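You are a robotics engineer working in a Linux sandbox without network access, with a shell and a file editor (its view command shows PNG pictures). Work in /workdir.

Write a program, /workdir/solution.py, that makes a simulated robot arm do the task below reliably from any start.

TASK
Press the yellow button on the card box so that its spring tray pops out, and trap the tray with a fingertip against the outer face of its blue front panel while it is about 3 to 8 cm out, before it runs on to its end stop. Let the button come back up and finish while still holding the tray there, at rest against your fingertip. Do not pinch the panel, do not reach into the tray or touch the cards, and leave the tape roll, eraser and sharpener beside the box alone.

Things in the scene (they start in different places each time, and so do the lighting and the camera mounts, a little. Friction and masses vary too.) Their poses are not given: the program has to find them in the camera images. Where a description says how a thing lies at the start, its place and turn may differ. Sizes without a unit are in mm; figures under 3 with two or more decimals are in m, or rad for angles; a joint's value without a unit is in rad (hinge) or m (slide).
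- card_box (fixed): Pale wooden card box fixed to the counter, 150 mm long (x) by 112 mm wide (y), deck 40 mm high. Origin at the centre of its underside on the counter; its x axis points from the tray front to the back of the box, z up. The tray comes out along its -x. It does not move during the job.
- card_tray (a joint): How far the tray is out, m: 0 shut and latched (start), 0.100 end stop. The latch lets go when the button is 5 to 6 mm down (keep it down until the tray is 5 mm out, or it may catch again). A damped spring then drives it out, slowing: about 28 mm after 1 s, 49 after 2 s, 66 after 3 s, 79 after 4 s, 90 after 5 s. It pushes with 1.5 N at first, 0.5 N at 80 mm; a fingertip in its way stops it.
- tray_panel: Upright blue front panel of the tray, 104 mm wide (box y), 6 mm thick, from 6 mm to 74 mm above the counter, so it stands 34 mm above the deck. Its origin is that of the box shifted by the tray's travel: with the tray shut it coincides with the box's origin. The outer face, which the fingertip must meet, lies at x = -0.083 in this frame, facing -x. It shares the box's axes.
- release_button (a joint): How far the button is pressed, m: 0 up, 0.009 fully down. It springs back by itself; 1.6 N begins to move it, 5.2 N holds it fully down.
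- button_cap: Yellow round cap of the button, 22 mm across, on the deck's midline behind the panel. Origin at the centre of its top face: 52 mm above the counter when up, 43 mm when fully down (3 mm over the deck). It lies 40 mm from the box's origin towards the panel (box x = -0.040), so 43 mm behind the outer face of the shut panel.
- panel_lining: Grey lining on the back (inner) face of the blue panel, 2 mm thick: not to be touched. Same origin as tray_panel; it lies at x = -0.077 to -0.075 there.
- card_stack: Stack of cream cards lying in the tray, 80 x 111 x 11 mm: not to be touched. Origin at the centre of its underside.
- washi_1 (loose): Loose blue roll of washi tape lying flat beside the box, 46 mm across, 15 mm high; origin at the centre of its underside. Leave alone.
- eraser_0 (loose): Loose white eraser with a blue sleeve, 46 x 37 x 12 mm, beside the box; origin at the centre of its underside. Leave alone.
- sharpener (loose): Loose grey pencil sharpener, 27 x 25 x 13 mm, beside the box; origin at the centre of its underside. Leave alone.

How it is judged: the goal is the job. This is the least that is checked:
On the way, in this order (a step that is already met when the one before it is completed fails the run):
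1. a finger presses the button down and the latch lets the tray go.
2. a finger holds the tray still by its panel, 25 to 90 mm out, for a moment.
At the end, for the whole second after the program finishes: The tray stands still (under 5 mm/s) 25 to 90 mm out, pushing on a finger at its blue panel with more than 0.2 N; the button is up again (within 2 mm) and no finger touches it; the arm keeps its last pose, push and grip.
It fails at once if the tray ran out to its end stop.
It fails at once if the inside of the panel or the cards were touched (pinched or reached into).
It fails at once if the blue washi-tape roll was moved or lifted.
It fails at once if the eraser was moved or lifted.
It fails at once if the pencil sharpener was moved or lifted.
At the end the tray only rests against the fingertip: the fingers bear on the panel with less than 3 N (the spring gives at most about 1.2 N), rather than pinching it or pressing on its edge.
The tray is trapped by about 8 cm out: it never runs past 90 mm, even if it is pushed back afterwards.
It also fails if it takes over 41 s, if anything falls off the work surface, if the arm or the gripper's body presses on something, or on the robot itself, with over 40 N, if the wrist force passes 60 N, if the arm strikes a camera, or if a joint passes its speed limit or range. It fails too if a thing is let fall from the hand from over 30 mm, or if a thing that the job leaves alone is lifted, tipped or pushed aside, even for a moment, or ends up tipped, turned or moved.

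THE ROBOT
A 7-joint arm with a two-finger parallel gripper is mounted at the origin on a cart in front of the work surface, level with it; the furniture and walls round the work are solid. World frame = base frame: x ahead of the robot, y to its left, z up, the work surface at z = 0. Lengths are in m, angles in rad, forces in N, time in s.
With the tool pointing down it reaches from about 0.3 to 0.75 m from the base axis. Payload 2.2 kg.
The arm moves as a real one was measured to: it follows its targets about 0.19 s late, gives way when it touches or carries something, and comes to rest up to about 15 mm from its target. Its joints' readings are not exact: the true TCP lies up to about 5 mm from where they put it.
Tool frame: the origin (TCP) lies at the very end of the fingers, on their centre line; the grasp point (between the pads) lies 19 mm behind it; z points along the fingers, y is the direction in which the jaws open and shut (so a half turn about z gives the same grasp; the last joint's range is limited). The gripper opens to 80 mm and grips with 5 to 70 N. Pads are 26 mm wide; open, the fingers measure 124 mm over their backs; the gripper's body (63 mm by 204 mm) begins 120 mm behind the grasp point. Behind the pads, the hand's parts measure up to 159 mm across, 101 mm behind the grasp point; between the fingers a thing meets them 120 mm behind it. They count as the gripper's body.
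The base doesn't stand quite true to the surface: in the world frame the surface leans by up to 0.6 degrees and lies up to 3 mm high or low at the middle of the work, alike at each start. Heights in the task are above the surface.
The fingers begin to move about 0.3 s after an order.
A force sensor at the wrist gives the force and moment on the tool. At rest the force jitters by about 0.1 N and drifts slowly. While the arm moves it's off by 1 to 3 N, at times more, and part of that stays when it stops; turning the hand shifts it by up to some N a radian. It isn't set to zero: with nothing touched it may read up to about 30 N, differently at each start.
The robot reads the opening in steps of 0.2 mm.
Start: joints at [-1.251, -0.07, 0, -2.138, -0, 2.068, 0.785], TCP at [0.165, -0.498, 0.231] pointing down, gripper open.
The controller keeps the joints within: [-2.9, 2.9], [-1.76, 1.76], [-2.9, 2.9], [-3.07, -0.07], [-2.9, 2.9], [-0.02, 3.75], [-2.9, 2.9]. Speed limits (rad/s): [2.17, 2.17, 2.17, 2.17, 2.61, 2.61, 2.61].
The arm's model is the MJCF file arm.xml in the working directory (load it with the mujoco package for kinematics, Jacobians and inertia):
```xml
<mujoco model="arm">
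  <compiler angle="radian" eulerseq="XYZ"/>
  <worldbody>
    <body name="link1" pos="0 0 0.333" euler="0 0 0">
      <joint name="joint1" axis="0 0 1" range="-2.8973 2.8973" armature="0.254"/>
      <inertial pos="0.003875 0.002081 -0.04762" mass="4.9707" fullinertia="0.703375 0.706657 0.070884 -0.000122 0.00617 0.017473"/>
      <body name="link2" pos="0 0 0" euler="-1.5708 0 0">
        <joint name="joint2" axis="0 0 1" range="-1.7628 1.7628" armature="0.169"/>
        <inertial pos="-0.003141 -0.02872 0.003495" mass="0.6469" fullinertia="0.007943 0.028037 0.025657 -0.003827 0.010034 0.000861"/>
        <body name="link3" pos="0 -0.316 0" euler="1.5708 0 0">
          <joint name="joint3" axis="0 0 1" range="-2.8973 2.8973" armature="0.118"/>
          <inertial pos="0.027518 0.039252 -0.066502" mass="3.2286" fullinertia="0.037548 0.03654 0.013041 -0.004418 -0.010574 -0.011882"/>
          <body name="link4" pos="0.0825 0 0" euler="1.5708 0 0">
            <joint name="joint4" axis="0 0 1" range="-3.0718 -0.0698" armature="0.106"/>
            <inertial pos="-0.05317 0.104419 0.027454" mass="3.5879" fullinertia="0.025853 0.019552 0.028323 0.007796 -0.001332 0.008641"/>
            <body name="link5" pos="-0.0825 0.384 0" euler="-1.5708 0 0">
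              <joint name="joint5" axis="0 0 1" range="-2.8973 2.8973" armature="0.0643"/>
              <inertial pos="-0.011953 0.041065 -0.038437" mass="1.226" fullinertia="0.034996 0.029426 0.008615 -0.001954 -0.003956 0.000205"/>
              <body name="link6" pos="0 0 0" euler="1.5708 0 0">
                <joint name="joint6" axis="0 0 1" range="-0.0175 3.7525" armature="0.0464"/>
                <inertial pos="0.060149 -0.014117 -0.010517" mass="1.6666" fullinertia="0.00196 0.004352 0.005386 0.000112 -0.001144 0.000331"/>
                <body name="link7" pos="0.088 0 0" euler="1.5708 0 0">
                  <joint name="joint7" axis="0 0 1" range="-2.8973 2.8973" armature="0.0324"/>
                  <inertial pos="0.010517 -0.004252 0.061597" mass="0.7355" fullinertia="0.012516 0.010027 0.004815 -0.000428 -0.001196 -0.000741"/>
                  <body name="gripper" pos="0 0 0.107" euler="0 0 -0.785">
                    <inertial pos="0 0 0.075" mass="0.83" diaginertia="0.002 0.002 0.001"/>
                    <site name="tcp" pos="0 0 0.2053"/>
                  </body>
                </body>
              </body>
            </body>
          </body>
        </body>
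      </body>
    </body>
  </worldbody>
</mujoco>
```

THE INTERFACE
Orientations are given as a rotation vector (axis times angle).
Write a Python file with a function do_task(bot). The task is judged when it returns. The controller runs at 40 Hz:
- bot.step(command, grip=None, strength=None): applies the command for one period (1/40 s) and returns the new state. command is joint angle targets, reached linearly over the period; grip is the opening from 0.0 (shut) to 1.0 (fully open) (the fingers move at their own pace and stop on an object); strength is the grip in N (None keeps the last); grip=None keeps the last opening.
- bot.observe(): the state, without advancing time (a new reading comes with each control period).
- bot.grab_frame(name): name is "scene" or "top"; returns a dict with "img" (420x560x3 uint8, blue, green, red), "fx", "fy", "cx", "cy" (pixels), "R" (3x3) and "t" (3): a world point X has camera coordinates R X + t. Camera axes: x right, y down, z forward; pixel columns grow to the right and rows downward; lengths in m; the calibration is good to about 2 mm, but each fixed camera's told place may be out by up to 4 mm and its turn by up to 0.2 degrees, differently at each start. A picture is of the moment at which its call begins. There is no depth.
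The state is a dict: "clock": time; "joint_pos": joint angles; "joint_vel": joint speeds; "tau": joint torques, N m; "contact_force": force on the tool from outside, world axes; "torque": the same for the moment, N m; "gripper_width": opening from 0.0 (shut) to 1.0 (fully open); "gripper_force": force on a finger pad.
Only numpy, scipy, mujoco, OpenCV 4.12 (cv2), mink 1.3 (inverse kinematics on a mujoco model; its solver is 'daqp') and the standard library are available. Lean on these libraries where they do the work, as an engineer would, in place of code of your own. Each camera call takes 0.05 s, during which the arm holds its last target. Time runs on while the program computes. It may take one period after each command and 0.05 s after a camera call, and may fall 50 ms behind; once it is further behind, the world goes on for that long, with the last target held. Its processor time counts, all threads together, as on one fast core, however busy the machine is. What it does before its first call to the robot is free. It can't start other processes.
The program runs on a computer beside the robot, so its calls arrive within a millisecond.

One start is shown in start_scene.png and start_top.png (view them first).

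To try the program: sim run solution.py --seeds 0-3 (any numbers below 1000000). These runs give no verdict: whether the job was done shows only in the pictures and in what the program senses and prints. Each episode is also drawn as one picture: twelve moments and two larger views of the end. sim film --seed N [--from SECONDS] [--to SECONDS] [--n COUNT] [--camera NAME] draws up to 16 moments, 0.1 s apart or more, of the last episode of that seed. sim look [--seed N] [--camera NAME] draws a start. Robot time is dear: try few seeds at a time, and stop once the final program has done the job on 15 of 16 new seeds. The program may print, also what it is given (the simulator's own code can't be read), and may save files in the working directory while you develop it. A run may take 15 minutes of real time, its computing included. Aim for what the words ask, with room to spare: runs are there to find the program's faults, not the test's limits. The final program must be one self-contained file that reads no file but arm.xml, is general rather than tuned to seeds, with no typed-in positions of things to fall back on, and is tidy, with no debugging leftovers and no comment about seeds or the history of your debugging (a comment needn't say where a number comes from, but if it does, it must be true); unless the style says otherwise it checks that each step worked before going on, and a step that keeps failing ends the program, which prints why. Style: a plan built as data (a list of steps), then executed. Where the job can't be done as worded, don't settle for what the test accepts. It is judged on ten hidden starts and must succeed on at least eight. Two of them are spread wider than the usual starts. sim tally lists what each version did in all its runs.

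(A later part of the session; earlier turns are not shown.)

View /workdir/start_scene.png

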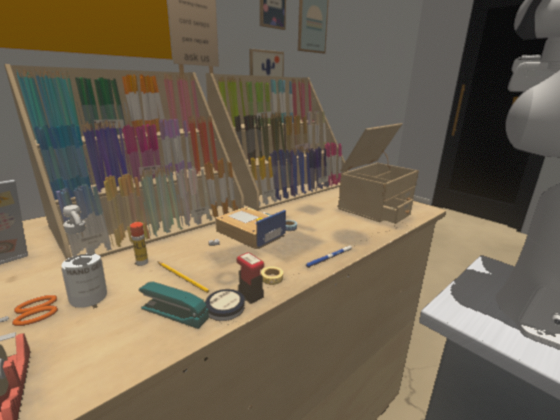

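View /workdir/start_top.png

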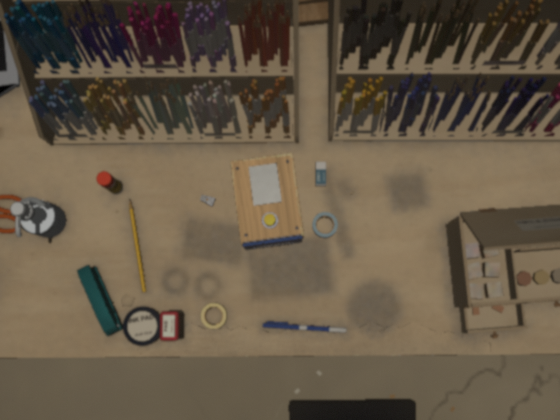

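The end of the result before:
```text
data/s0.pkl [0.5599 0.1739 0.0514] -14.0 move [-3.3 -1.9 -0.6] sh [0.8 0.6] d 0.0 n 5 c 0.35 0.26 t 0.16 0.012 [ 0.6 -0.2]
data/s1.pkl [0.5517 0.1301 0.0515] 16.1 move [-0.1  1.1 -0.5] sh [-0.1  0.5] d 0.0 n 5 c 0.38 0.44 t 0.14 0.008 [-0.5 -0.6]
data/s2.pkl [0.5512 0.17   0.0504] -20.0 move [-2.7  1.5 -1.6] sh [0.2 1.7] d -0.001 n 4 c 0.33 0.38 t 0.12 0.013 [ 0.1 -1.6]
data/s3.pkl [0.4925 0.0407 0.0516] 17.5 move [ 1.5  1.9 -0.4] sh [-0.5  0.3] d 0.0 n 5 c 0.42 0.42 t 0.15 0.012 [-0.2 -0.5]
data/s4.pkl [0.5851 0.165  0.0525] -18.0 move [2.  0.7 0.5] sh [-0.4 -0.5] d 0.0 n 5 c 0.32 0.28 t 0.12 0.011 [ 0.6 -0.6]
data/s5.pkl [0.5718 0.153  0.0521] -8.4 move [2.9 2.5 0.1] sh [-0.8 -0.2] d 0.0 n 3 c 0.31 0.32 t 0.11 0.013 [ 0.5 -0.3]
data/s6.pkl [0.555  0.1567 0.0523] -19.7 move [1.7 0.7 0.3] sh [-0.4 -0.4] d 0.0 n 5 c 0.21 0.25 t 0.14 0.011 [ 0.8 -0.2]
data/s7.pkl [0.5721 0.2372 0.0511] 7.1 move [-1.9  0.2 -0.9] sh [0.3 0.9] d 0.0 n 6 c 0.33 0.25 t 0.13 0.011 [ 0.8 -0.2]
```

```bash
cd /workdir; cat >> solution.py <<'E'


# ---------------------------------------------------------------- the job

class Job:
    """What the plan's steps do and how they are checked."""

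    def __init__(self, bot):
        self.bot = bot
        self.arm = Arm(bot)
        self.box = None
        self.image_shift = None
        self.offsets = iter(PRESS_OFFSETS)

    def look(self, camera):
        return View(self.bot.grab_frame(camera))

    def travel(self):
        return tray_travel(self.look("scene"), self.box, self.image_shift)

    def hand_rotation(self):
        """Jaws along the box, leaning so that the front fingertip is the lower one."""
        down = Rotation.from_matrix([[0, 1, 0], [1, 0, 0], [0, 0, -1]])
        return self.box.turn * Rotation.from_euler("y", -LEAN) * down

    def find_box(self):
        self.box, self.image_shift = locate_box(self.look("top"), self.look("scene"))

    def rise(self):
        position, rotation = self.arm.wanted[-1]
        self.arm.move(np.append(position[:2], TRAVEL_HEIGHT), rotation, 1.2)

    def go(self, x, height, seconds):
        self.arm.move(self.box.to_world([x, 0, height]), self.hand_rotation(), seconds)

    def press(self):
        arm = self.arm
        rest = arm.hold(0.3)
        position, rotation = arm.wanted[-1]
        while rest[2] + PRESS_FORCE > arm.force[2] and position[2] > 0.025:
            position = position - [0, 0, PRESS_SPEED * PERIOD]
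            free = arm.force[2] - rest[2] < 3
            arm.step(position, rotation, np.array([1, 1, 0, 1, 1, 1]) * free)


def do_task(bot):
    job = Job(bot)
    job.find_box()
    job.rise()
    job.go(PRESS_X, TRAVEL_HEIGHT, 3.5)
    job.go(PRESS_X, CLEAR_HEIGHT, 2)
    job.arm.settle(0.003)
    job.go(PRESS_X, READY_HEIGHT, 1.5)
    job.arm.settle(0.0015)
    job.travel()
    job.press()
    for i in range(8):
        job.travel()
        job.arm.hold(0.1)
    job.go(HOLD_X, HOLD_HEIGHT, 1.2)
    for i in range(8):
        job.travel()
        job.arm.hold(0.4)
E
cat > mkdev.py <<'E'
import sys
src=open('solution.py').read()
src+='''

_do=do_task
def do_task(bot):
    import pickle
    global tray_travel
    log=[];frames=[];trav=[]
    class B:
        def observe(s): return bot.observe()
        def step(s,*a,**k): return bot.step(*a,**k)
        def grab_frame(s,n):
            c=bot.observe()['clock'];f=bot.grab_frame(n);frames.append((c,n,f));return f
    st=Arm.step
    def step(self,p,r,*a,**k):
        st(self,p,r,*a,**k)
        log.append(dict(self.state,pos=self.position.copy(),want=np.array(p),trim=self.trim.copy(),rerr=(r*self.rotation.inv()).as_rotvec()))
    Arm.step=step
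    tt=tray_travel
    info={}
    def t2(sc,box,sh):
        info['box']=(box.button,box.yaw,sh)
        d=tt(sc,box,sh);trav.append((frames[-1][0],d));return d
    tray_travel=t2
    #PATCH
    try: _do(B())
    finally:
        b=B();b.grab_frame('scene');b.grab_frame('top')
        name='/workdir/data/r_%d.pkl'%(int(abs(frames[0][2]['t'][0])*1e8)%1000000)
        pickle.dump((log,frames,trav,info),open(name,'wb'))
        print(name,'box',info['box'][0].round(3),round(np.degrees(info['box'][1])))
        print('travel',' '.join('%.1f:%d'%(t,round(d*1e3)) for t,d in trav))
'''
if len(sys.argv)>1: src=src.replace('#PATCH',sys.argv[1])
open('dev.py','w').write(src)
E
cat > show.py <<'E'
import pickle,sys,numpy as np
np.set_printoptions(precision=1,suppress=True,linewidth=200,floatmode='fixed')
log,frames,trav,info=pickle.load(open(sys.argv[1],'rb'))
t0,t1,n=float(sys.argv[2]),float(sys.argv[3]),int(sys.argv[4])
for l in log[::n]:
    if t0<=l['clock']<=t1: print('%.2f'%l['clock'],'pos',l['pos']*1e3,'err',(l['want']-l['pos'])*1e3,'trim',l['trim']*1e3,'rerr',l['rerr']*1e3,'F',l['contact_force']-log[0]['contact_force'],'g %.2f %.3f'%(l['gripper_force'],l['gripper_width']))
E
python - <<'E'
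import pickle,numpy as np,solution as S
fr,s=pickle.load(open('data/s1.pkl','rb'))
sc=S.View(fr['scene'])
for z in (.15,.2,.25,.3): print(z,sc.point_at_height(np.array([412,119.]),z),sc.point_at_height(np.array([376,125.]),z))
E
```

```text
0.15 [ 0.92369017 -1.14794581  0.15      ] [ 0.9274556  -0.78668629  0.15      ]
0.2 [ 0.71364228 -0.74014634  0.2       ] [ 0.71656935 -0.45932048  0.2       ]
0.25 [ 0.50359439 -0.33234687  0.25      ] [ 0.50568309 -0.13195466  0.25      ]
0.3 [0.2935465  0.07545261 0.3       ] [0.29479684 0.19541115 0.3       ]
```

```bash
cd /workdir; python mkdev.py; sim run dev.py --seeds 1; python show.py data/r_868580.pkl 0 8.5 12;python show.py data/r_868580.pkl 8.5 30 4; ls pics
```

```text
seed 1: stopped at 10.52 s: the program stopped with an error, or used up its computing time (10.52 s)
  peaks (forces smoothed over 0.04 s; joint_speed as a share of its limit): {'wrist_N': 1.11, 'joint_speed': 0.47}
  printed:
    Traceback (most recent call last):
      File "/workdir/dev.py", line 353, in do_task
        try: _do(B())
             ~~~^^^^^
      File "/workdir/dev.py", line 319, in do_task
        job.arm.settle(0.0015)
        ~~~~~~~~~~~~~~^^^^^^^^
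      File "/workdir/dev.py", line 265, in settle
        raise StepFailed(f"the fingertip rests {1000 * errors[-1]:.0f} mm from its target")
    program.StepFailed: the fingertip rests 2 mm from its target
    
    During handling of the above exception, another exception occurred:
    
    Traceback (most recent call last):
      File "/workdir/dev.py", line 358, in do_task
        print(name,'box',info['box'][0].round(3),round(np.degrees(info['box'][1])))
                         ~~~~^^^^^^^
    KeyError: 'box'
seed 1 drawn, picture: /workdir/pics/film_9_1.png
1 run
0.12 pos [ 126.9 -510.3  229.8] err [-0.0  0.0  0.0] trim [0.0 0.0 0.0 0.0 0.0 0.0] rerr [0.0 0.0 0.0] F [0.0 0.0 0.0] g 0.00 0.999
0.42 pos [ 126.8 -510.2  229.7] err [ 0.0 -0.1 16.7] trim [ 0.0 -0.1  0.2 -0.1 -0.0  0.0] rerr [-0.3 -0.1  0.0] F [-0.1  0.4 -0.1] g 0.00 0.999
0.72 pos [ 127.5 -512.4  253.6] err [-0.7  2.1 46.4] trim [-0.2  0.5  4.9 -0.1 -0.0  0.0] rerr [-1.2 -0.4  0.0] F [-0.0 -0.2 -2.5] g 0.00 0.999
1.02 pos [ 127.1 -511.1  322.3] err [-0.2  0.7 27.0] trim [-0.5  1.6 10.0  0.7  0.2  0.0] rerr [ 6.5  2.1 -0.0] F [-0.3 -0.1  0.7] g 0.00 0.999
1.32 pos [ 126.4 -509.0  363.1] err [ 0.4 -1.3 -3.1] trim [-0.5  1.4  8.6  6.2  2.1  0.0] rerr [9.7 3.2 0.0] F [0.2 0.2 1.2] g 0.00 0.999
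1.62 pos [ 126.1 -508.0  363.5] err [ 3.7  2.1 -3.5] trim [-0.0  0.2  5.5 10.4  3.5  0.1] rerr [ 1.6  0.6 21.5] F [ 0.1  0.2 -0.0] g 0.00 0.999
1.93 pos [ 134.4 -505.3  361.1] err [10.5 22.3 -1.1] trim [0.6 0.7 4.2 9.8 3.2 5.0] rerr [-10.8  -3.9  90.6] F [ 0.4 -0.6  0.6] g 0.00 0.999
2.23 pos [ 159.5 -475.1  359.5] err [17.5 41.0  0.4] trim [-0.5  6.0  4.4  1.2 -0.1 12.2] rerr [-30.3 -14.6 165.5] F [ 1.9  0.3 -0.4] g 0.00 0.999
2.52 pos [ 198.6 -407.4  365.1] err [27.3 47.4 -5.2] trim [ -2.7   9.7   3.1 -12.6  -8.1  19.1] rerr [-32.0 -23.2 235.2] F [0.0 1.1 1.3] g 0.00 0.999
2.83 pos [ 249.0 -317.5  364.6] err [38.1 50.6 -4.8] trim [ -3.4   8.2  -0.3 -22.1 -19.4  26.6] rerr [-20.8 -25.5 285.3] F [0.5 0.9 1.0] g 0.00 0.999
3.12 pos [ 310.2 -219.3  359.6] err [44.0 54.3  0.1] trim [ -1.7   4.8  -1.8 -21.8 -27.7  34.9] rerr [ -8.5  -8.6 303.6] F [0.5 1.4 0.8] g 0.00 0.999
3.42 pos [ 375.0 -118.1  357.1] err [44.4 52.0  2.5] trim [  1.7   1.7  -0.8 -16.5 -24.6  41.9] rerr [-10.3  11.6 283.1] F [1.5 3.4 0.7] g 0.00 0.999
3.73 pos [433.0 -26.8 355.5] err [42.2 45.4  4.1] trim [  7.4  -0.5   1.6 -12.8 -12.7  45.1] rerr [-11.2  15.8 229.9] F [-0.1  3.8 -1.1] g 0.00 0.999
4.03 pos [488.7  44.6 357.6] err [27.3 36.0  1.9] trim [ 12.9  -0.2   3.3 -10.0  -4.3  44.6] rerr [ -3.4   3.0 156.5] F [-2.7  3.2 -0.6] g 0.00 0.999
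4.33 pos [529.7  94.9 356.6] err [ 9.7 21.2  2.9] trim [14.1  2.0  4.7 -4.5 -4.9 40.9] rerr [ 7.7 -7.7 75.6] F [-1.5  2.8 -0.0] g 0.00 0.999
4.62 pos [550.0 121.4 357.6] err [-2.6  6.9  1.9] trim [11.7  3.8  6.3  3.8 -8.8 34.1] rerr [13.6 -5.2  9.4] F [-0.9  2.5  0.1] g 0.00 0.999
4.92 pos [553.3 128.1 359.7] err [-5.5  0.9 -0.7] trim [  8.2   4.8   6.8  12.2 -10.6  25.5] rerr [ 11.2  -1.6 -14.4] F [-1.9  2.4  0.1] g 0.00 0.999
5.22 pos [552.7 129.1 358.7] err [ -4.9  -0.2 -15.6] trim [  5.0   5.0   6.3  17.2 -11.9  17.4] rerr [  5.3  -4.0 -12.4] F [-1.7  2.9  0.8] g 0.00 0.999
5.53 pos [551.8 129.7 333.0] err [ -4.0  -0.7 -34.6] trim [  2.2   4.7   3.5  19.1 -14.4  10.4] rerr [  1.4  -3.3 -10.8] F [-1.3  2.5  1.1] g 0.00 0.999
5.83 pos [548.5 129.4 275.7] err [ -0.7  -0.4 -41.8] trim [  0.7   4.3   0.9  19.4 -15.7   4.3] rerr [-0.3 -1.0 -9.6] F [-2.2  2.7  0.1] g 0.00 0.999
6.12 pos [546.0 129.1 206.3] err [  1.8  -0.1 -35.0] trim [  1.0   4.2  -0.0  18.9 -16.2  -1.0] rerr [-1.6 -0.9 -7.7] F [-1.7  3.1 -0.2] g 0.00 0.999
6.42 pos [545.2 129.1 149.8] err [  2.6  -0.1 -18.6] trim [  2.5   4.1   0.4  17.6 -16.9  -5.0] rerr [-2.4 -1.7 -5.7] F [-1.1  3.3 -0.3] g 0.00 0.999
6.72 pos [546.8 129.3 121.4] err [ 1.0 -0.3 -1.8] trim [  3.7   4.0   1.3  16.2 -18.1  -8.1] rerr [-2.3 -2.1 -4.8] F [-1.9  1.9 -0.2] g 0.00 0.999
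7.03 pos [548.0 129.5 118.1] err [-0.2 -0.5  1.2] trim [  3.9   3.7   2.4  14.7 -19.0 -10.9] rerr [-2.8 -0.3 -3.7] F [-1.6  2.6  0.2] g 0.00 0.999
7.33 pos [548.2 129.7 118.2] err [-0.4 -0.8 -5.3] trim [  3.7   3.4   3.0  12.9 -19.0 -12.3] rerr [-3.4  0.5 -0.8] F [-1.8  2.3  0.3] g 0.00 0.999
7.62 pos [547.8 129.7 110.7] err [ -0.0  -0.7 -14.9] trim [  3.5   2.9   1.6  10.6 -17.9 -12.3] rerr [-4.0  2.6  0.7] F [-2.0  2.4  0.1] g 0.00 0.999
7.92 pos [547.0 129.4  88.9] err [  0.8  -0.4 -12.1] trim [  3.7   2.6  -0.3   8.4 -16.9 -11.7] rerr [-3.3  0.0  1.1] F [-2.2  2.0  0.4] g 0.00 0.999
8.22 pos [547.6 129.5  69.8] err [ 0.2 -0.5 -3.3] trim [  4.1   2.3  -0.3   6.6 -17.7 -10.9] rerr [-2.7 -2.3  1.6] F [-2.0  2.8 -0.4] g 0.00 0.999
8.53 pos [548.1 129.6  63.8] err [-0.3 -0.6  1.7] trim [  4.1   2.0   0.8   5.0 -19.1  -9.9] rerr [-2.7 -2.1  1.7] F [-2.0  2.6 -0.1] g 0.00 0.999
8.62 pos [548.3 129.6  63.9] err [-0.4 -0.6  1.6] trim [  4.0   1.8   1.1   4.5 -19.5  -9.6] rerr [-2.9 -1.5  1.7] F [-1.9  2.5  0.3] g 0.00 0.999
8.72 pos [548.3 129.6  63.9] err [-0.5 -0.7  1.6] trim [  3.9   1.7   1.4   3.9 -19.8  -9.2] rerr [-2.9 -1.2  1.7] F [-2.0  2.6  0.1] g 0.00 0.999
8.82 pos [548.3 129.7  63.9] err [-0.5 -0.7  1.6] trim [  3.8   1.6   1.7   3.3 -20.0  -8.9] rerr [-2.9 -1.2  1.7] F [-2.1  2.5  0.2] g 0.00 0.999
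8.93 pos [548.3 129.7  63.9] err [-0.5 -0.7  1.6] trim [  3.7   1.4   2.1   2.7 -20.2  -8.6] rerr [-2.9 -1.2  1.7] F [-2.2  2.6  0.2] g 0.00 0.999
9.03 pos [548.3 129.7  63.9] err [-0.5 -0.7  1.6] trim [  3.6   1.3   2.4   2.1 -20.5  -8.2] rerr [-2.9 -1.2  1.7] F [-2.0  2.6  0.2] g 0.00 0.999
9.12 pos [548.3 129.7  63.9] err [-0.5 -0.7  1.6] trim [  3.5   1.2   2.7   1.5 -20.7  -7.9] rerr [-2.9 -1.2  1.7] F [-2.3  2.7  0.1] g 0.00 0.999
9.22 pos [548.3 129.7  63.9] err [-0.5 -0.7  1.6] trim [  3.4   1.0   3.0   0.9 -21.0  -7.6] rerr [-2.9 -1.2  1.7] F [-2.0  2.6  0.2] g 0.00 0.999
9.32 pos [548.3 129.7  63.9] err [-0.5 -0.7  1.6] trim [  3.3   0.9   3.3   0.4 -21.2  -7.2] rerr [-2.9 -1.2  1.7] F [-2.2  2.6  0.2] g 0.00 0.999
9.43 pos [548.3 129.7  63.9] err [-0.5 -0.7  1.6] trim [  3.2   0.8   3.6  -0.2 -21.4  -6.9] rerr [-2.9 -1.2  1.7] F [-2.2  2.7  0.2] g 0.00 0.999
9.53 pos [548.3 129.6  63.9] err [-0.5 -0.7  1.6] trim [  3.1   0.6   3.9  -0.8 -21.7  -6.6] rerr [-2.9 -1.2  1.7] F [-2.1  2.5  0.2] g 0.00 0.999
9.62 pos [548.3 129.7  63.9] err [-0.5 -0.7  1.6] trim [  3.0   0.5   4.2  -1.4 -21.9  -6.2] rerr [-2.9 -1.2  1.7] F [-2.0  2.5  0.3] g 0.00 0.999
9.72 pos [548.3 129.7  63.9] err [-0.5 -0.7  1.6] trim [  2.9   0.4   4.5  -2.0 -22.1  -5.9] rerr [-2.9 -1.2  1.7] F [-1.9  2.5  0.2] g 0.00 0.999
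9.82 pos [548.3 129.7  63.9] err [-0.5 -0.7  1.6] trim [  2.8   0.2   4.9  -2.6 -22.4  -5.6] rerr [-2.9 -1.2  1.7] F [-2.2  2.6  0.2] g 0.00 0.999
9.93 pos [548.3 129.6  63.9] err [-0.5 -0.7  1.6] trim [  2.7   0.1   5.2  -3.2 -22.6  -5.2] rerr [-2.8 -1.2  1.5] F [-2.2  2.6  0.3] g 0.00 0.999
10.03 pos [548.4 129.6  63.9] err [-0.5 -0.6  1.6] trim [  2.6  -0.0   5.5  -3.7 -22.8  -5.0] rerr [-2.5 -1.1  1.2] F [-2.1  2.5  0.1] g 0.00 0.999
10.12 pos [548.4 129.6  63.9] err [-0.5 -0.6  1.6] trim [  2.5  -0.2   5.8  -4.2 -23.1  -4.8] rerr [-1.9 -1.0  0.8] F [-2.0  2.6  0.4] g 0.00 0.999
10.22 pos [548.4 129.5  63.9] err [-0.6 -0.6  1.6] trim [  2.3  -0.3   6.1  -4.5 -23.2  -4.6] rerr [-1.4 -0.9  0.6] F [-1.9  2.4  0.2] g 0.00 0.999
10.32 pos [548.4 129.5  63.9] err [-0.6 -0.5  1.6] trim [  2.2  -0.4   6.4  -4.8 -23.4  -4.5] rerr [-1.0 -0.8  0.3] F [-1.9  2.4  0.3] g 0.00 0.999
10.43 pos [548.4 129.5  63.9] err [-0.6 -0.5  1.6] trim [  2.1  -0.5   6.7  -4.9 -23.5  -4.5] rerr [-0.7 -0.7  0.2] F [-1.8  2.5  0.3] g 0.00 0.999
film_9_1.png
look_1.png
look_2.png
ms.png
mt.png
```

View /workdir/pics/film_9_1.png

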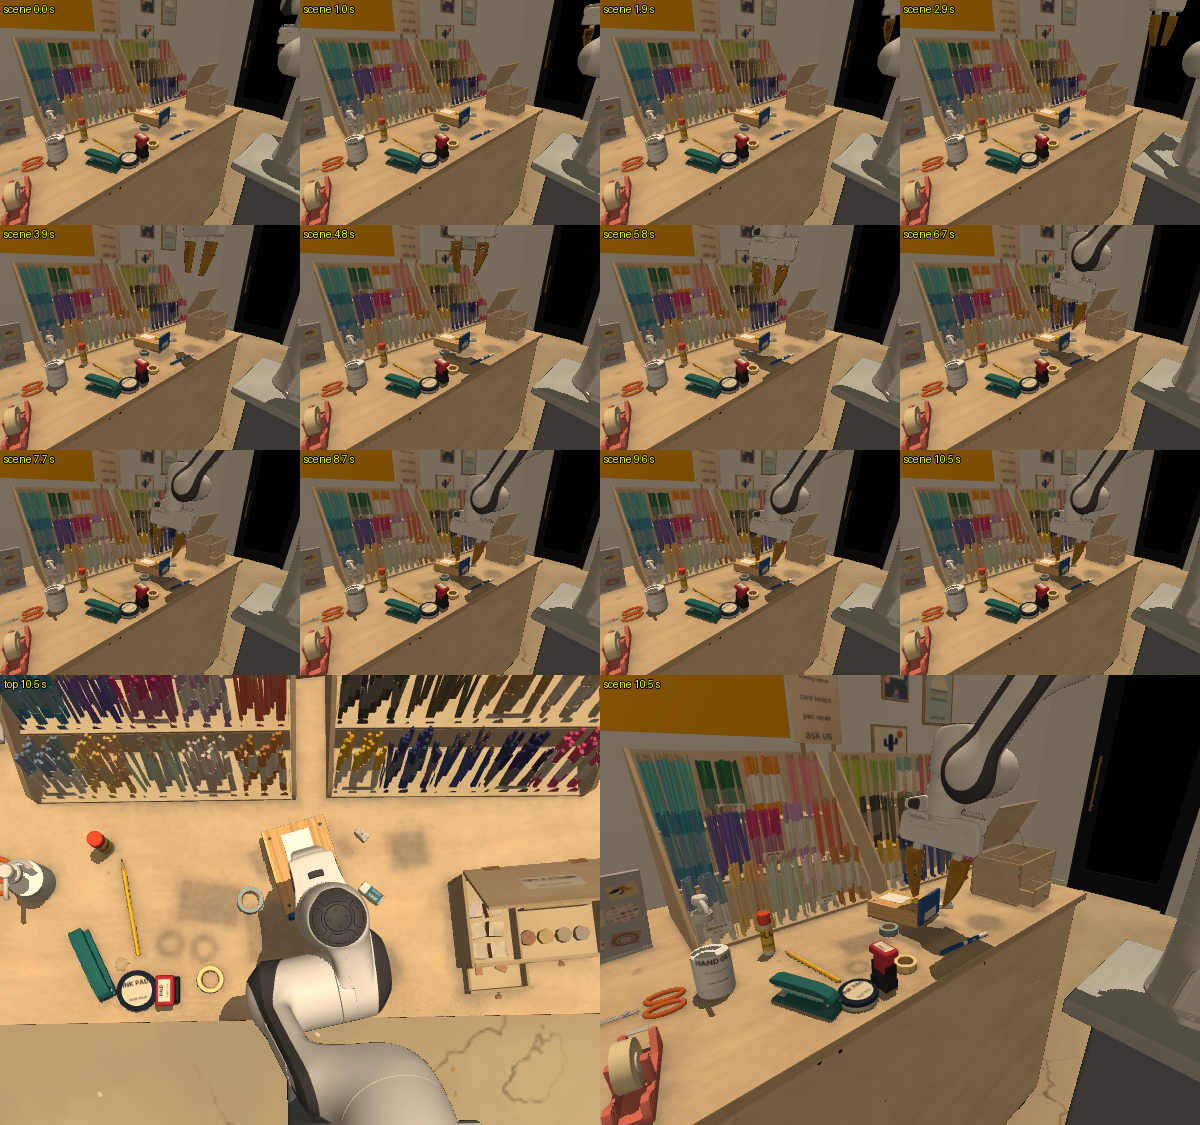

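```bash
cd /workdir; sed -i 's/settle(0.0015)/settle(0.003)/' solution.py; python mkdev.py; sim run dev.py --seeds 1; python show.py data/r_868580.pkl 8 30 4
cat > zoom.py <<'E'
import pickle,sys,cv2,numpy as np,solution as S
rows=[]
for fn in sys.argv[1:]:
    log,frames,trav,info=pickle.load(open(fn,'rb'))
    box=S.Box(*info['box'][:2]);sh=info['box'][2]
    sc=[f for f in frames if f[1]=='scene'][1:]
    td=dict(trav)
    row=[]
    for i in np.linspace(0,len(sc)-1,4).round().astype(int) if 0 else [0,min(2,len(sc)-1),len(sc)//2,len(sc)-2]:
        c,n,f=sc[i];v=S.View(f)
        u=(v.project(box.to_world([-.08,0,.055]))).astype(int);K=5
        o=u-[48,36]
        im=cv2.resize(f['img'][o[1]:o[1]+72,o[0]:o[0]+96],None,fx=K,fy=K,interpolation=cv2.INTER_CUBIC)
        if c in td:
            for p in v.project(box.panel(td[c]))+sh: cv2.circle(im,tuple(((p-o+.5)*K).astype(int)),1,(0,255,0),-1)
        cv2.putText(im,'%.1fs %s'%(c,round(td.get(c,-1)*1e3)),(5,20),0,.7,(255,255,255),2)
        row.append(im)
    rows.append(np.hstack(row))
cv2.imwrite('pics/z.png',np.vstack(rows))
E
python zoom.py data/r_868580.pkl
```

View /workdir/pics/z.png

```text
seed 1: ran (18.85 s)
  peaks (forces smoothed over 0.04 s; joint_speed as a share of its limit): {'wrist_N': 14.52, 'joint_speed': 0.47}
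  printed:
    /workdir/data/r_868580.pkl box [0.552 0.13  0.051] 16
    travel 8.6:0 11.4:25 11.6:29 11.8:32 11.9:36 12.1:39 12.2:42 12.3:42 12.5:42 13.8:43 14.3:51 14.8:54 15.2:54 15.7:54 16.1:54 16.6:55 17.0:54
seed 1 drawn, picture: /workdir/pics/film_10_1.png
1 run
8.03 pos [547.1 129.4  81.4] err [ 0.7 -0.4 -9.3] trim [  3.9   2.5  -0.5   7.8 -17.0 -11.5] rerr [-3.0 -1.0  1.3] F [-2.1  3.1  0.1] g 0.00 0.999
8.12 pos [547.3 129.4  74.9] err [ 0.5 -0.5 -6.3] trim [  4.0   2.4  -0.5   7.2 -17.2 -11.2] rerr [-2.8 -1.8  1.4] F [-1.4  2.5 -0.1] g 0.00 0.999
8.22 pos [547.6 129.5  69.8] err [ 0.2 -0.5 -3.3] trim [  4.1   2.3  -0.3   6.6 -17.7 -10.9] rerr [-2.7 -2.3  1.6] F [-2.0  2.8 -0.4] g 0.00 0.999
8.32 pos [547.8 129.5  66.2] err [ 0.0 -0.5 -0.6] trim [  4.1   2.2   0.0   6.1 -18.1 -10.6] rerr [-2.7 -2.5  1.7] F [-1.9  2.5 -0.1] g 0.00 0.999
8.43 pos [547.9 129.5  64.3] err [-0.1 -0.6  1.2] trim [  4.1   2.1   0.4   5.6 -18.6 -10.3] rerr [-2.7 -2.5  1.7] F [-2.1  2.5 -0.2] g 0.00 0.999
8.53 pos [548.1 129.6  63.8] err [-0.3 -0.6  1.7] trim [  4.1   2.0   0.8   5.0 -19.1  -9.9] rerr [-2.7 -2.1  1.7] F [-2.0  2.6 -0.1] g 0.00 0.999
8.68 pos [548.3 129.6  63.9] err [-0.5 -0.7  1.6] trim [  4.1   1.9   0.9   4.9 -19.2  -9.8] rerr [-2.9 -1.4  1.7] F [-2.1  2.5  0.2] g 0.00 0.999
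8.78 pos [548.3 129.6  63.9] err [-0.5 -0.7  1.6] trim [  4.1   1.9   0.9   4.9 -19.2  -9.8] rerr [-2.9 -1.2  1.7] F [-2.1  2.6 -0.0] g 0.00 0.999
8.88 pos [548.4 129.7  63.9] err [-0.5 -0.7  1.6] trim [  4.1   1.9   0.9   4.9 -19.2  -9.8] rerr [-2.9 -1.2  1.7] F [-2.1  2.6  0.3] g 0.00 0.999
8.97 pos [548.4 129.7  63.9] err [-0.5 -0.7  0.4] trim [  4.0   1.8   0.9   4.4 -19.4  -9.6] rerr [-2.9 -1.2  1.7] F [-2.2  2.6  0.1] g 0.00 0.999
9.07 pos [548.4 129.7  64.0] err [-0.6 -0.7 -1.1] trim [  3.9   1.7   0.9   3.8 -19.6  -9.3] rerr [-3.0 -0.9  1.7] F [-2.1  2.4  0.2] g 0.00 0.999
9.18 pos [548.5 129.7  63.9] err [-0.7 -0.7 -2.6] trim [  3.8   1.6   0.9   3.2 -19.8  -8.9] rerr [-3.1 -0.2  1.7] F [-1.8  2.3  0.4] g 0.00 0.999
9.28 pos [548.5 129.7  63.2] err [-0.6 -0.7 -3.4] trim [  3.6   1.4   0.9   2.6 -19.8  -8.6] rerr [-3.2  0.3  1.7] F [-2.1  2.8  0.1] g 0.00 0.999
9.38 pos [548.2 129.6  61.9] err [-0.4 -0.6 -3.5] trim [  3.5   1.3   0.9   2.0 -19.7  -8.2] rerr [-3.2  0.3  1.7] F [-2.2  2.1  0.2] g 0.00 0.999
9.47 pos [548.0 129.5  60.3] err [-0.1 -0.5 -3.4] trim [  3.4   1.2   0.9   1.3 -19.7  -7.9] rerr [-3.1 -0.0  1.8] F [-1.8  2.3  0.0] g 0.00 0.999
9.57 pos [547.8 129.5  58.6] err [ 0.0 -0.5 -3.2] trim [  3.4   1.1   0.9   0.7 -19.7  -7.5] rerr [-3.0 -0.3  1.8] F [-1.7  2.9  0.5] g 0.00 0.999
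9.68 pos [547.7 129.4  57.0] err [ 0.1 -0.5 -3.1] trim [  3.4   1.0   0.9   0.1 -19.8  -7.1] rerr [-3.0 -0.6  1.9] F [-1.5  2.6  0.1] g 0.00 0.999
9.78 pos [547.7 129.4  55.5] err [ 0.1 -0.5 -3.1] trim [  3.5   0.9   0.9  -0.5 -19.9  -6.8] rerr [-3.0 -0.6  1.9] F [-2.4  2.5  0.5] g 0.00 0.999
9.88 pos [547.7 129.4  54.0] err [ 0.1 -0.5 -3.1] trim [  3.5   0.8   0.9  -1.1 -20.0  -6.4] rerr [-3.0 -0.7  2.0] F [-2.1  2.5  0.1] g 0.00 0.999
9.97 pos [548.0 129.5  53.1] err [-0.2 -0.5 -3.7] trim [  3.5   0.7   0.9  -1.7 -20.1  -6.0] rerr [-3.2  0.3  2.0] F [-3.2  2.2  1.8] g 1.14 0.999
10.07 pos [548.0 129.5  52.9] err [-0.2 -0.5 -5.0] trim [  3.4   0.6   0.9  -2.3 -20.0  -5.6] rerr [-3.3  1.0  1.9] F [-3.0  2.0  2.3] g 1.15 0.999
10.18 pos [548.0 129.5  52.6] err [-0.2 -0.5 -6.3] trim [  3.4   0.5   0.9  -3.0 -19.8  -5.2] rerr [-3.5  1.8  1.9] F [-2.8  2.2  2.7] g 1.21 0.999
10.28 pos [548.0 129.5  52.0] err [-0.2 -0.6 -7.1] trim [  3.4   0.4   0.9  -3.7 -19.3  -4.8] rerr [-3.5  2.6  1.8] F [-2.9  1.9  2.7] g 1.34 0.999
10.38 pos [548.0 129.5  51.0] err [-0.2 -0.6 -7.7] trim [  3.3   0.3   0.9  -4.2 -18.9  -4.6] rerr [-3.3  3.0  1.3] F [-2.9  2.2  3.2] g 1.52 0.999
10.47 pos [548.1 129.5  49.9] err [-0.3 -0.6 -8.1] trim [  3.3   0.3   0.9  -4.2 -18.9  -4.6] rerr [-2.9  3.1  0.9] F [-2.9  2.5  3.6] g 1.72 0.999
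10.57 pos [548.0 129.6  48.8] err [-0.2 -0.6 -8.4] trim [  3.3   0.2   0.9  -4.4 -18.8  -4.5] rerr [-2.6  3.1  0.7] F [-3.0  2.5  2.9] g 1.46 0.999
10.68 pos [548.1 129.6  47.3] err [-0.3 -0.6 -8.5] trim [  3.3   0.2   0.9  -4.7 -18.3  -4.4] rerr [-2.6  3.4  0.6] F [-3.4  2.2  3.5] g 1.78 0.999
10.78 pos [548.1 129.6  46.1] err [-0.3 -0.6 -8.7] trim [  3.3   0.2   0.9  -4.7 -18.3  -4.4] rerr [-2.4  3.5  0.4] F [-3.5  2.4  4.1] g 2.01 0.999
10.88 pos [548.2 129.6  45.1] err [-0.4 -0.7 -9.2] trim [  3.3   0.2   0.9  -4.7 -18.3  -4.4] rerr [-2.3  3.6  0.3] F [-3.4  2.5  4.6] g 2.20 0.999
10.97 pos [548.2 129.6  44.2] err [-0.4 -0.7 -9.9] trim [  3.3   0.2   0.9  -4.7 -18.3  -4.4] rerr [-2.3  3.9  0.3] F [-3.5  2.4  5.1] g 2.36 0.999
11.07 pos [548.3 129.7  43.4] err [ -0.5  -0.7 -10.6] trim [  3.3   0.2   0.9  -4.7 -18.3  -4.4] rerr [-2.4  4.6  0.3] F [-4.6  2.3  6.6] g 3.37 0.999
11.18 pos [548.4 129.7  43.3] err [ -0.5  -0.7 -11.9] trim [  3.3   0.2   0.9  -4.7 -18.3  -4.4] rerr [-2.6  5.6  0.3] F [-5.1  2.1  7.3] g 3.71 0.999
11.28 pos [548.4 129.7  43.2] err [ -0.5  -0.7 -13.4] trim [  3.3   0.2   0.9  -4.7 -18.3  -4.4] rerr [-2.8  6.6  0.3] F [-5.4  2.0  7.8] g 3.98 0.999
11.38 pos [548.4 129.7  43.1] err [ -0.6  -0.7 -14.7] trim [  3.3   0.2   0.9  -4.7 -18.3  -4.4] rerr [-3.0  7.8  0.3] F [-5.3  2.0  8.6] g 4.35 0.999
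11.53 pos [548.4 129.7  42.9] err [ -0.6  -0.8 -15.7] trim [  3.3   0.2   0.9  -4.7 -18.3  -4.4] rerr [-3.4  9.7  0.4] F [-6.1  1.6  9.9] g 5.03 0.999
11.68 pos [548.4 129.8  42.9] err [ -0.6  -0.8 -15.6] trim [  3.3   0.2   0.9  -4.7 -18.3  -4.4] rerr [-3.6 10.9  0.4] F [-6.5  1.4 10.7] g 5.37 0.999
11.82 pos [548.4 129.8  42.9] err [ -0.6  -0.8 -15.6] trim [  3.3   0.2   0.9  -4.7 -18.3  -4.4] rerr [-3.6 10.9  0.4] F [-6.6  1.4 10.6] g 5.37 0.999
11.97 pos [548.4 129.8  42.9] err [ -0.6  -0.8 -15.6] trim [  3.3   0.2   0.9  -4.7 -18.3  -4.4] rerr [-3.6 10.9  0.4] F [-6.7  1.5 10.6] g 5.37 0.999
12.12 pos [548.4 129.8  42.9] err [ -0.6  -0.8 -15.6] trim [  3.3   0.2   0.9  -4.7 -18.3  -4.4] rerr [-3.6 10.9  0.4] F [-6.5  1.4 10.6] g 5.37 0.999
12.28 pos [548.4 129.7  42.8] err [ -0.5  -0.8 -15.6] trim [  3.3   0.2   0.9  -4.7 -18.3  -4.4] rerr [-3.6 10.8  0.4] F [-7.0  1.4 11.4] g 6.13 0.999
12.43 pos [548.4 129.7  42.8] err [ -0.5  -0.8 -15.6] trim [  3.3   0.2   0.9  -4.7 -18.3  -4.4] rerr [-3.5 10.8  0.3] F [-7.1  1.4 11.5] g 6.14 0.999
12.57 pos [548.4 129.7  42.8] err [ -0.5  -0.8 -15.6] trim [  3.3   0.2   0.9  -4.7 -18.3  -4.4] rerr [-3.5 10.8  0.3] F [-7.1  1.4 11.6] g 6.14 0.999
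12.68 pos [548.3 129.8  42.8] err [ -0.5  -0.8 -15.6] trim [  3.3   0.1   0.1  -4.9 -17.8  -4.4] rerr [-3.5 10.8  0.3] F [-6.9  1.5 11.6] g 6.14 0.999
12.78 pos [548.3 129.7  42.8] err [ -0.6  -0.8 -15.2] trim [  3.2  -0.0  -3.0  -5.6 -15.6  -4.4] rerr [-3.5 10.8  0.3] F [-7.0  1.5 11.5] g 6.14 0.999
12.88 pos [548.3 129.7  42.7] err [ -1.0  -0.9 -13.7] trim [  3.1  -0.2  -6.1  -6.3 -13.4  -4.3] rerr [-3.5 11.0  0.2] F [-7.1  1.6 12.3] g 6.48 0.999
12.97 pos [548.3 129.7  42.7] err [ -1.7  -1.1 -10.8] trim [  2.9  -0.3  -9.2  -7.0 -11.2  -4.3] rerr [-3.4 11.1  0.2] F [-7.3  1.5 13.2] g 6.81 0.999
13.07 pos [548.3 129.7  42.6] err [-2.8 -1.4 -6.6] trim [  2.8  -0.5 -12.1  -7.7  -9.0  -4.2] rerr [-3.3 11.1  0.1] F [-7.3  1.8 13.5] g 6.85 0.999
13.18 pos [548.3 129.7  42.6] err [-4.2 -1.8 -1.5] trim [  2.5  -0.7 -14.5  -8.3  -6.8  -4.2] rerr [-3.2 11.1 -0.0] F [-7.3  1.6 13.3] g 6.86 0.999
13.28 pos [548.3 129.7  42.6] err [-5.6 -2.2  4.1] trim [  2.0  -1.0 -16.1  -9.0  -4.5  -4.2] rerr [-3.2 11.1 -0.1] F [-7.4  1.6 13.4] g 6.86 0.999
13.38 pos [548.3 129.7  42.8] err [-7.1 -2.7  9.5] trim [  1.3  -1.3 -16.8  -9.6  -2.3  -4.3] rerr [-3.2 11.3 -0.1] F [-6.7  1.9 12.0] g 6.20 0.999
13.47 pos [548.1 129.7  43.0] err [-8.1 -3.0 13.9] trim [  0.3  -1.7 -16.5 -10.3  -0.0  -4.3] rerr [-3.3 11.6 -0.1] F [-4.8  2.2  8.5] g 4.68 0.999
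13.57 pos [547.8 129.6  43.4] err [-8.8 -3.2 17.1] trim [ -0.9  -2.2 -15.0 -10.9   2.3  -4.3] rerr [-3.3 11.9 -0.1] F [-3.2  2.5  5.3] g 3.43 0.999
13.68 pos [547.7 129.5  44.1] err [-9.2 -3.3 18.5] trim [ -2.4  -2.8 -12.7 -11.6   4.8  -4.3] rerr [-3.5 12.8 -0.0] F [-2.2  2.8  3.6] g 2.80 0.999
13.78 pos [547.4 129.4  46.0] err [-9.2 -3.2 17.4] trim [ -4.1  -3.3  -9.8 -12.3   7.4  -4.3] rerr [-3.5 13.1 -0.0] F [-1.1  3.1  2.5] g 2.39 0.999
13.93 pos [546.4 128.9  50.8] err [-8.2 -2.8 12.7] trim [ -5.4  -3.8  -7.6 -12.8   9.3  -4.3] rerr [-3.0 11.2  0.3] F [-0.9  3.2  1.4] g 1.26 0.999
14.03 pos [544.9 128.2  53.2] err [-6.7 -2.0 10.2] trim [ -5.4  -3.8  -7.6 -12.8   9.3  -4.3] rerr [-2.2  8.2  0.9] F [-1.0  2.6  1.3] g 0.63 0.999
14.12 pos [542.3 127.2  53.2] err [-4.1 -1.0 10.3] trim [ -5.4  -3.8  -7.6 -12.8   9.3  -4.3] rerr [-0.9  3.2  1.5] F [-1.5  2.8  0.9] g 0.45 0.999
14.22 pos [540.6 126.5  52.1] err [-2.4 -0.3 11.3] trim [ -5.4  -3.8  -7.6 -12.8   9.3  -4.3] rerr [ 0.0 -0.1  1.8] F [-1.6  2.7  0.4] g 0.00 0.999
14.38 pos [538.2 125.8  50.3] err [ 0.0  0.4 13.1] trim [ -5.4  -3.8  -7.6 -12.8   9.3  -4.3] rerr [ 1.2 -4.6  1.9] F [-2.2  2.5 -0.1] g 0.00 0.999
14.47 pos [537.6 125.7  49.9] err [ 0.6  0.5 13.5] trim [ -5.4  -3.8  -7.6 -12.8   9.3  -4.3] rerr [ 1.5 -5.7  1.8] F [-2.6  2.6  0.1] g 0.27 0.999
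14.57 pos [537.2 125.5  49.6] err [ 1.1  0.7 13.8] trim [ -5.4  -3.8  -7.6 -12.8   9.3  -4.3] rerr [ 1.8 -7.1  1.8] F [-2.5  2.6  0.5] g 0.34 0.999
14.68 pos [536.9 125.5  49.5] err [ 1.3  0.7 14.0] trim [ -5.4  -3.8  -7.6 -12.8   9.3  -4.3] rerr [ 2.0 -7.9  1.9] F [-2.4  2.6  0.5] g 0.38 0.999
14.82 pos [536.8 125.4  49.4] err [ 1.5  0.8 14.1] trim [ -5.4  -3.8  -7.6 -12.8   9.3  -4.3] rerr [ 2.1 -8.5  1.9] F [-2.4  2.3  0.9] g 0.40 0.999
14.93 pos [536.7 125.4  49.4] err [ 1.5  0.8 14.1] trim [ -5.4  -3.8  -7.6 -12.8   9.3  -4.3] rerr [ 2.2 -8.7  1.9] F [-2.6  2.4  0.9] g 0.41 0.999
15.03 pos [536.7 125.4  49.4] err [ 1.5  0.8 14.1] trim [ -5.4  -3.8  -7.6 -12.8   9.3  -4.3] rerr [ 2.2 -8.7  1.9] F [-2.5  2.4  0.8] g 0.42 0.999
15.12 pos [536.7 125.4  49.4] err [ 1.5  0.8 14.1] trim [ -5.4  -3.8  -7.6 -12.8   9.3  -4.3] rerr [ 2.2 -8.7  1.9] F [-2.6  2.4  1.0] g 0.42 0.999
15.28 pos [536.7 125.4  49.4] err [ 1.5  0.8 14.1] trim [ -5.4  -3.8  -7.6 -12.8   9.3  -4.3] rerr [ 2.2 -8.8  1.9] F [-2.7  2.6  0.8] g 0.42 0.999
15.38 pos [536.7 125.4  49.4] err [ 1.5  0.8 14.1] trim [ -5.4  -3.8  -7.6 -12.8   9.3  -4.3] rerr [ 2.2 -8.8  1.9] F [-2.6  2.4  0.9] g 0.42 0.999
15.47 pos [536.7 125.4  49.4] err [ 1.5  0.8 14.1] trim [ -5.4  -3.8  -7.6 -12.8   9.3  -4.3] rerr [ 2.2 -8.8  1.9] F [-2.5  2.4  0.8] g 0.42 0.999
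15.57 pos [536.7 125.4  49.4] err [ 1.6  0.8 14.1] trim [ -5.4  -3.8  -7.6 -12.8   9.3  -4.3] rerr [ 2.2 -8.8  1.9] F [-2.6  2.4  0.8] g 0.42 0.999
15.72 pos [536.6 125.4  49.3] err [ 1.6  0.8 14.1] trim [ -5.4  -3.8  -7.6 -12.8   9.3  -4.3] rerr [ 2.2 -8.9  1.9] F [-2.6  2.3  0.8] g 0.42 0.999
15.82 pos [536.6 125.4  49.3] err [ 1.6  0.8 14.1] trim [ -5.4  -3.8  -7.6 -12.8   9.3  -4.3] rerr [ 2.2 -8.9  1.9] F [-2.6  2.6  0.6] g 0.42 0.999
15.93 pos [536.6 125.4  49.3] err [ 1.6  0.8 14.1] trim [ -5.4  -3.8  -7.6 -12.8   9.3  -4.3] rerr [ 2.2 -8.9  1.9] F [-2.7  2.5  0.6] g 0.42 0.999
16.02 pos [536.6 125.4  49.3] err [ 1.6  0.8 14.1] trim [ -5.4  -3.8  -7.6 -12.8   9.3  -4.3] rerr [ 2.2 -8.9  1.9] F [-2.7  2.5  0.8] g 0.42 0.999
16.18 pos [536.6 125.4  49.3] err [ 1.6  0.8 14.1] trim [ -5.4  -3.8  -7.6 -12.8   9.3  -4.3] rerr [ 2.2 -8.9  1.9] F [-2.7  2.3  0.7] g 0.42 0.999
16.27 pos [536.6 125.4  49.3] err [ 1.6  0.8 14.1] trim [ -5.4  -3.8  -7.6 -12.8   9.3  -4.3] rerr [ 2.2 -8.9  1.9] F [-2.7  2.4  0.8] g 0.42 0.999
16.38 pos [536.6 125.4  49.3] err [ 1.6  0.8 14.1] trim [ -5.4  -3.8  -7.6 -12.8   9.3  -4.3] rerr [ 2.2 -8.9  1.9] F [-2.7  2.4  1.0] g 0.42 0.999
16.48 pos [536.6 125.4  49.3] err [ 1.6  0.8 14.1] trim [ -5.4  -3.8  -7.6 -12.8   9.3  -4.3] rerr [ 2.2 -8.9  1.9] F [-2.7  2.4  0.7] g 0.42 0.999
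16.62 pos [536.6 125.4  49.3] err [ 1.6  0.8 14.1] trim [ -5.4  -3.8  -7.6 -12.8   9.3  -4.3] rerr [ 2.2 -8.9  1.9] F [-2.7  2.4  0.7] g 0.42 0.999
16.73 pos [536.6 125.4  49.3] err [ 1.6  0.8 14.1] trim [ -5.4  -3.8  -7.6 -12.8   9.3  -4.3] rerr [ 2.2 -8.9  1.9] F [-2.8  2.5  0.7] g 0.42 0.999
16.82 pos [536.6 125.4  49.3] err [ 1.6  0.8 14.1] trim [ -5.4  -3.8  -7.6 -12.8   9.3  -4.3] rerr [ 2.2 -8.9  1.9] F [-2.8  2.3  0.8] g 0.42 0.999
16.93 pos [536.6 125.4  49.3] err [ 1.6  0.8 14.1] trim [ -5.4  -3.8  -7.6 -12.8   9.3  -4.3] rerr [ 2.2 -8.9  1.9] F [-2.8  2.4  0.7] g 0.42 0.999
17.07 pos [536.6 125.4  49.3] err [ 1.6  0.8 14.1] trim [ -5.4  -3.8  -7.6 -12.8   9.3  -4.3] rerr [ 2.2 -8.9  1.9] F [-2.7  2.3  0.6] g 0.42 0.999
17.18 pos [536.6 125.4  49.3] err [ 1.6  0.8 14.1] trim [ -5.4  -3.8  -7.6 -12.8   9.3  -4.3] rerr [ 2.2 -8.9  1.9] F [-2.7  2.4  0.6] g 0.42 0.999
17.27 pos [536.6 125.4  49.3] err [ 1.6  0.8 14.1] trim [ -5.4  -3.8  -7.6 -12.8   9.3  -4.3] rerr [ 2.2 -8.9  1.9] F [-2.9  2.5  1.0] g 0.42 0.999
17.38 pos [536.6 125.4  49.3] err [ 1.6  0.8 14.1] trim [ -5.4  -3.8  -7.6 -12.8   9.3  -4.3] rerr [ 2.2 -8.9  1.9] F [-2.8  2.4  0.7] g 0.42 0.999
```

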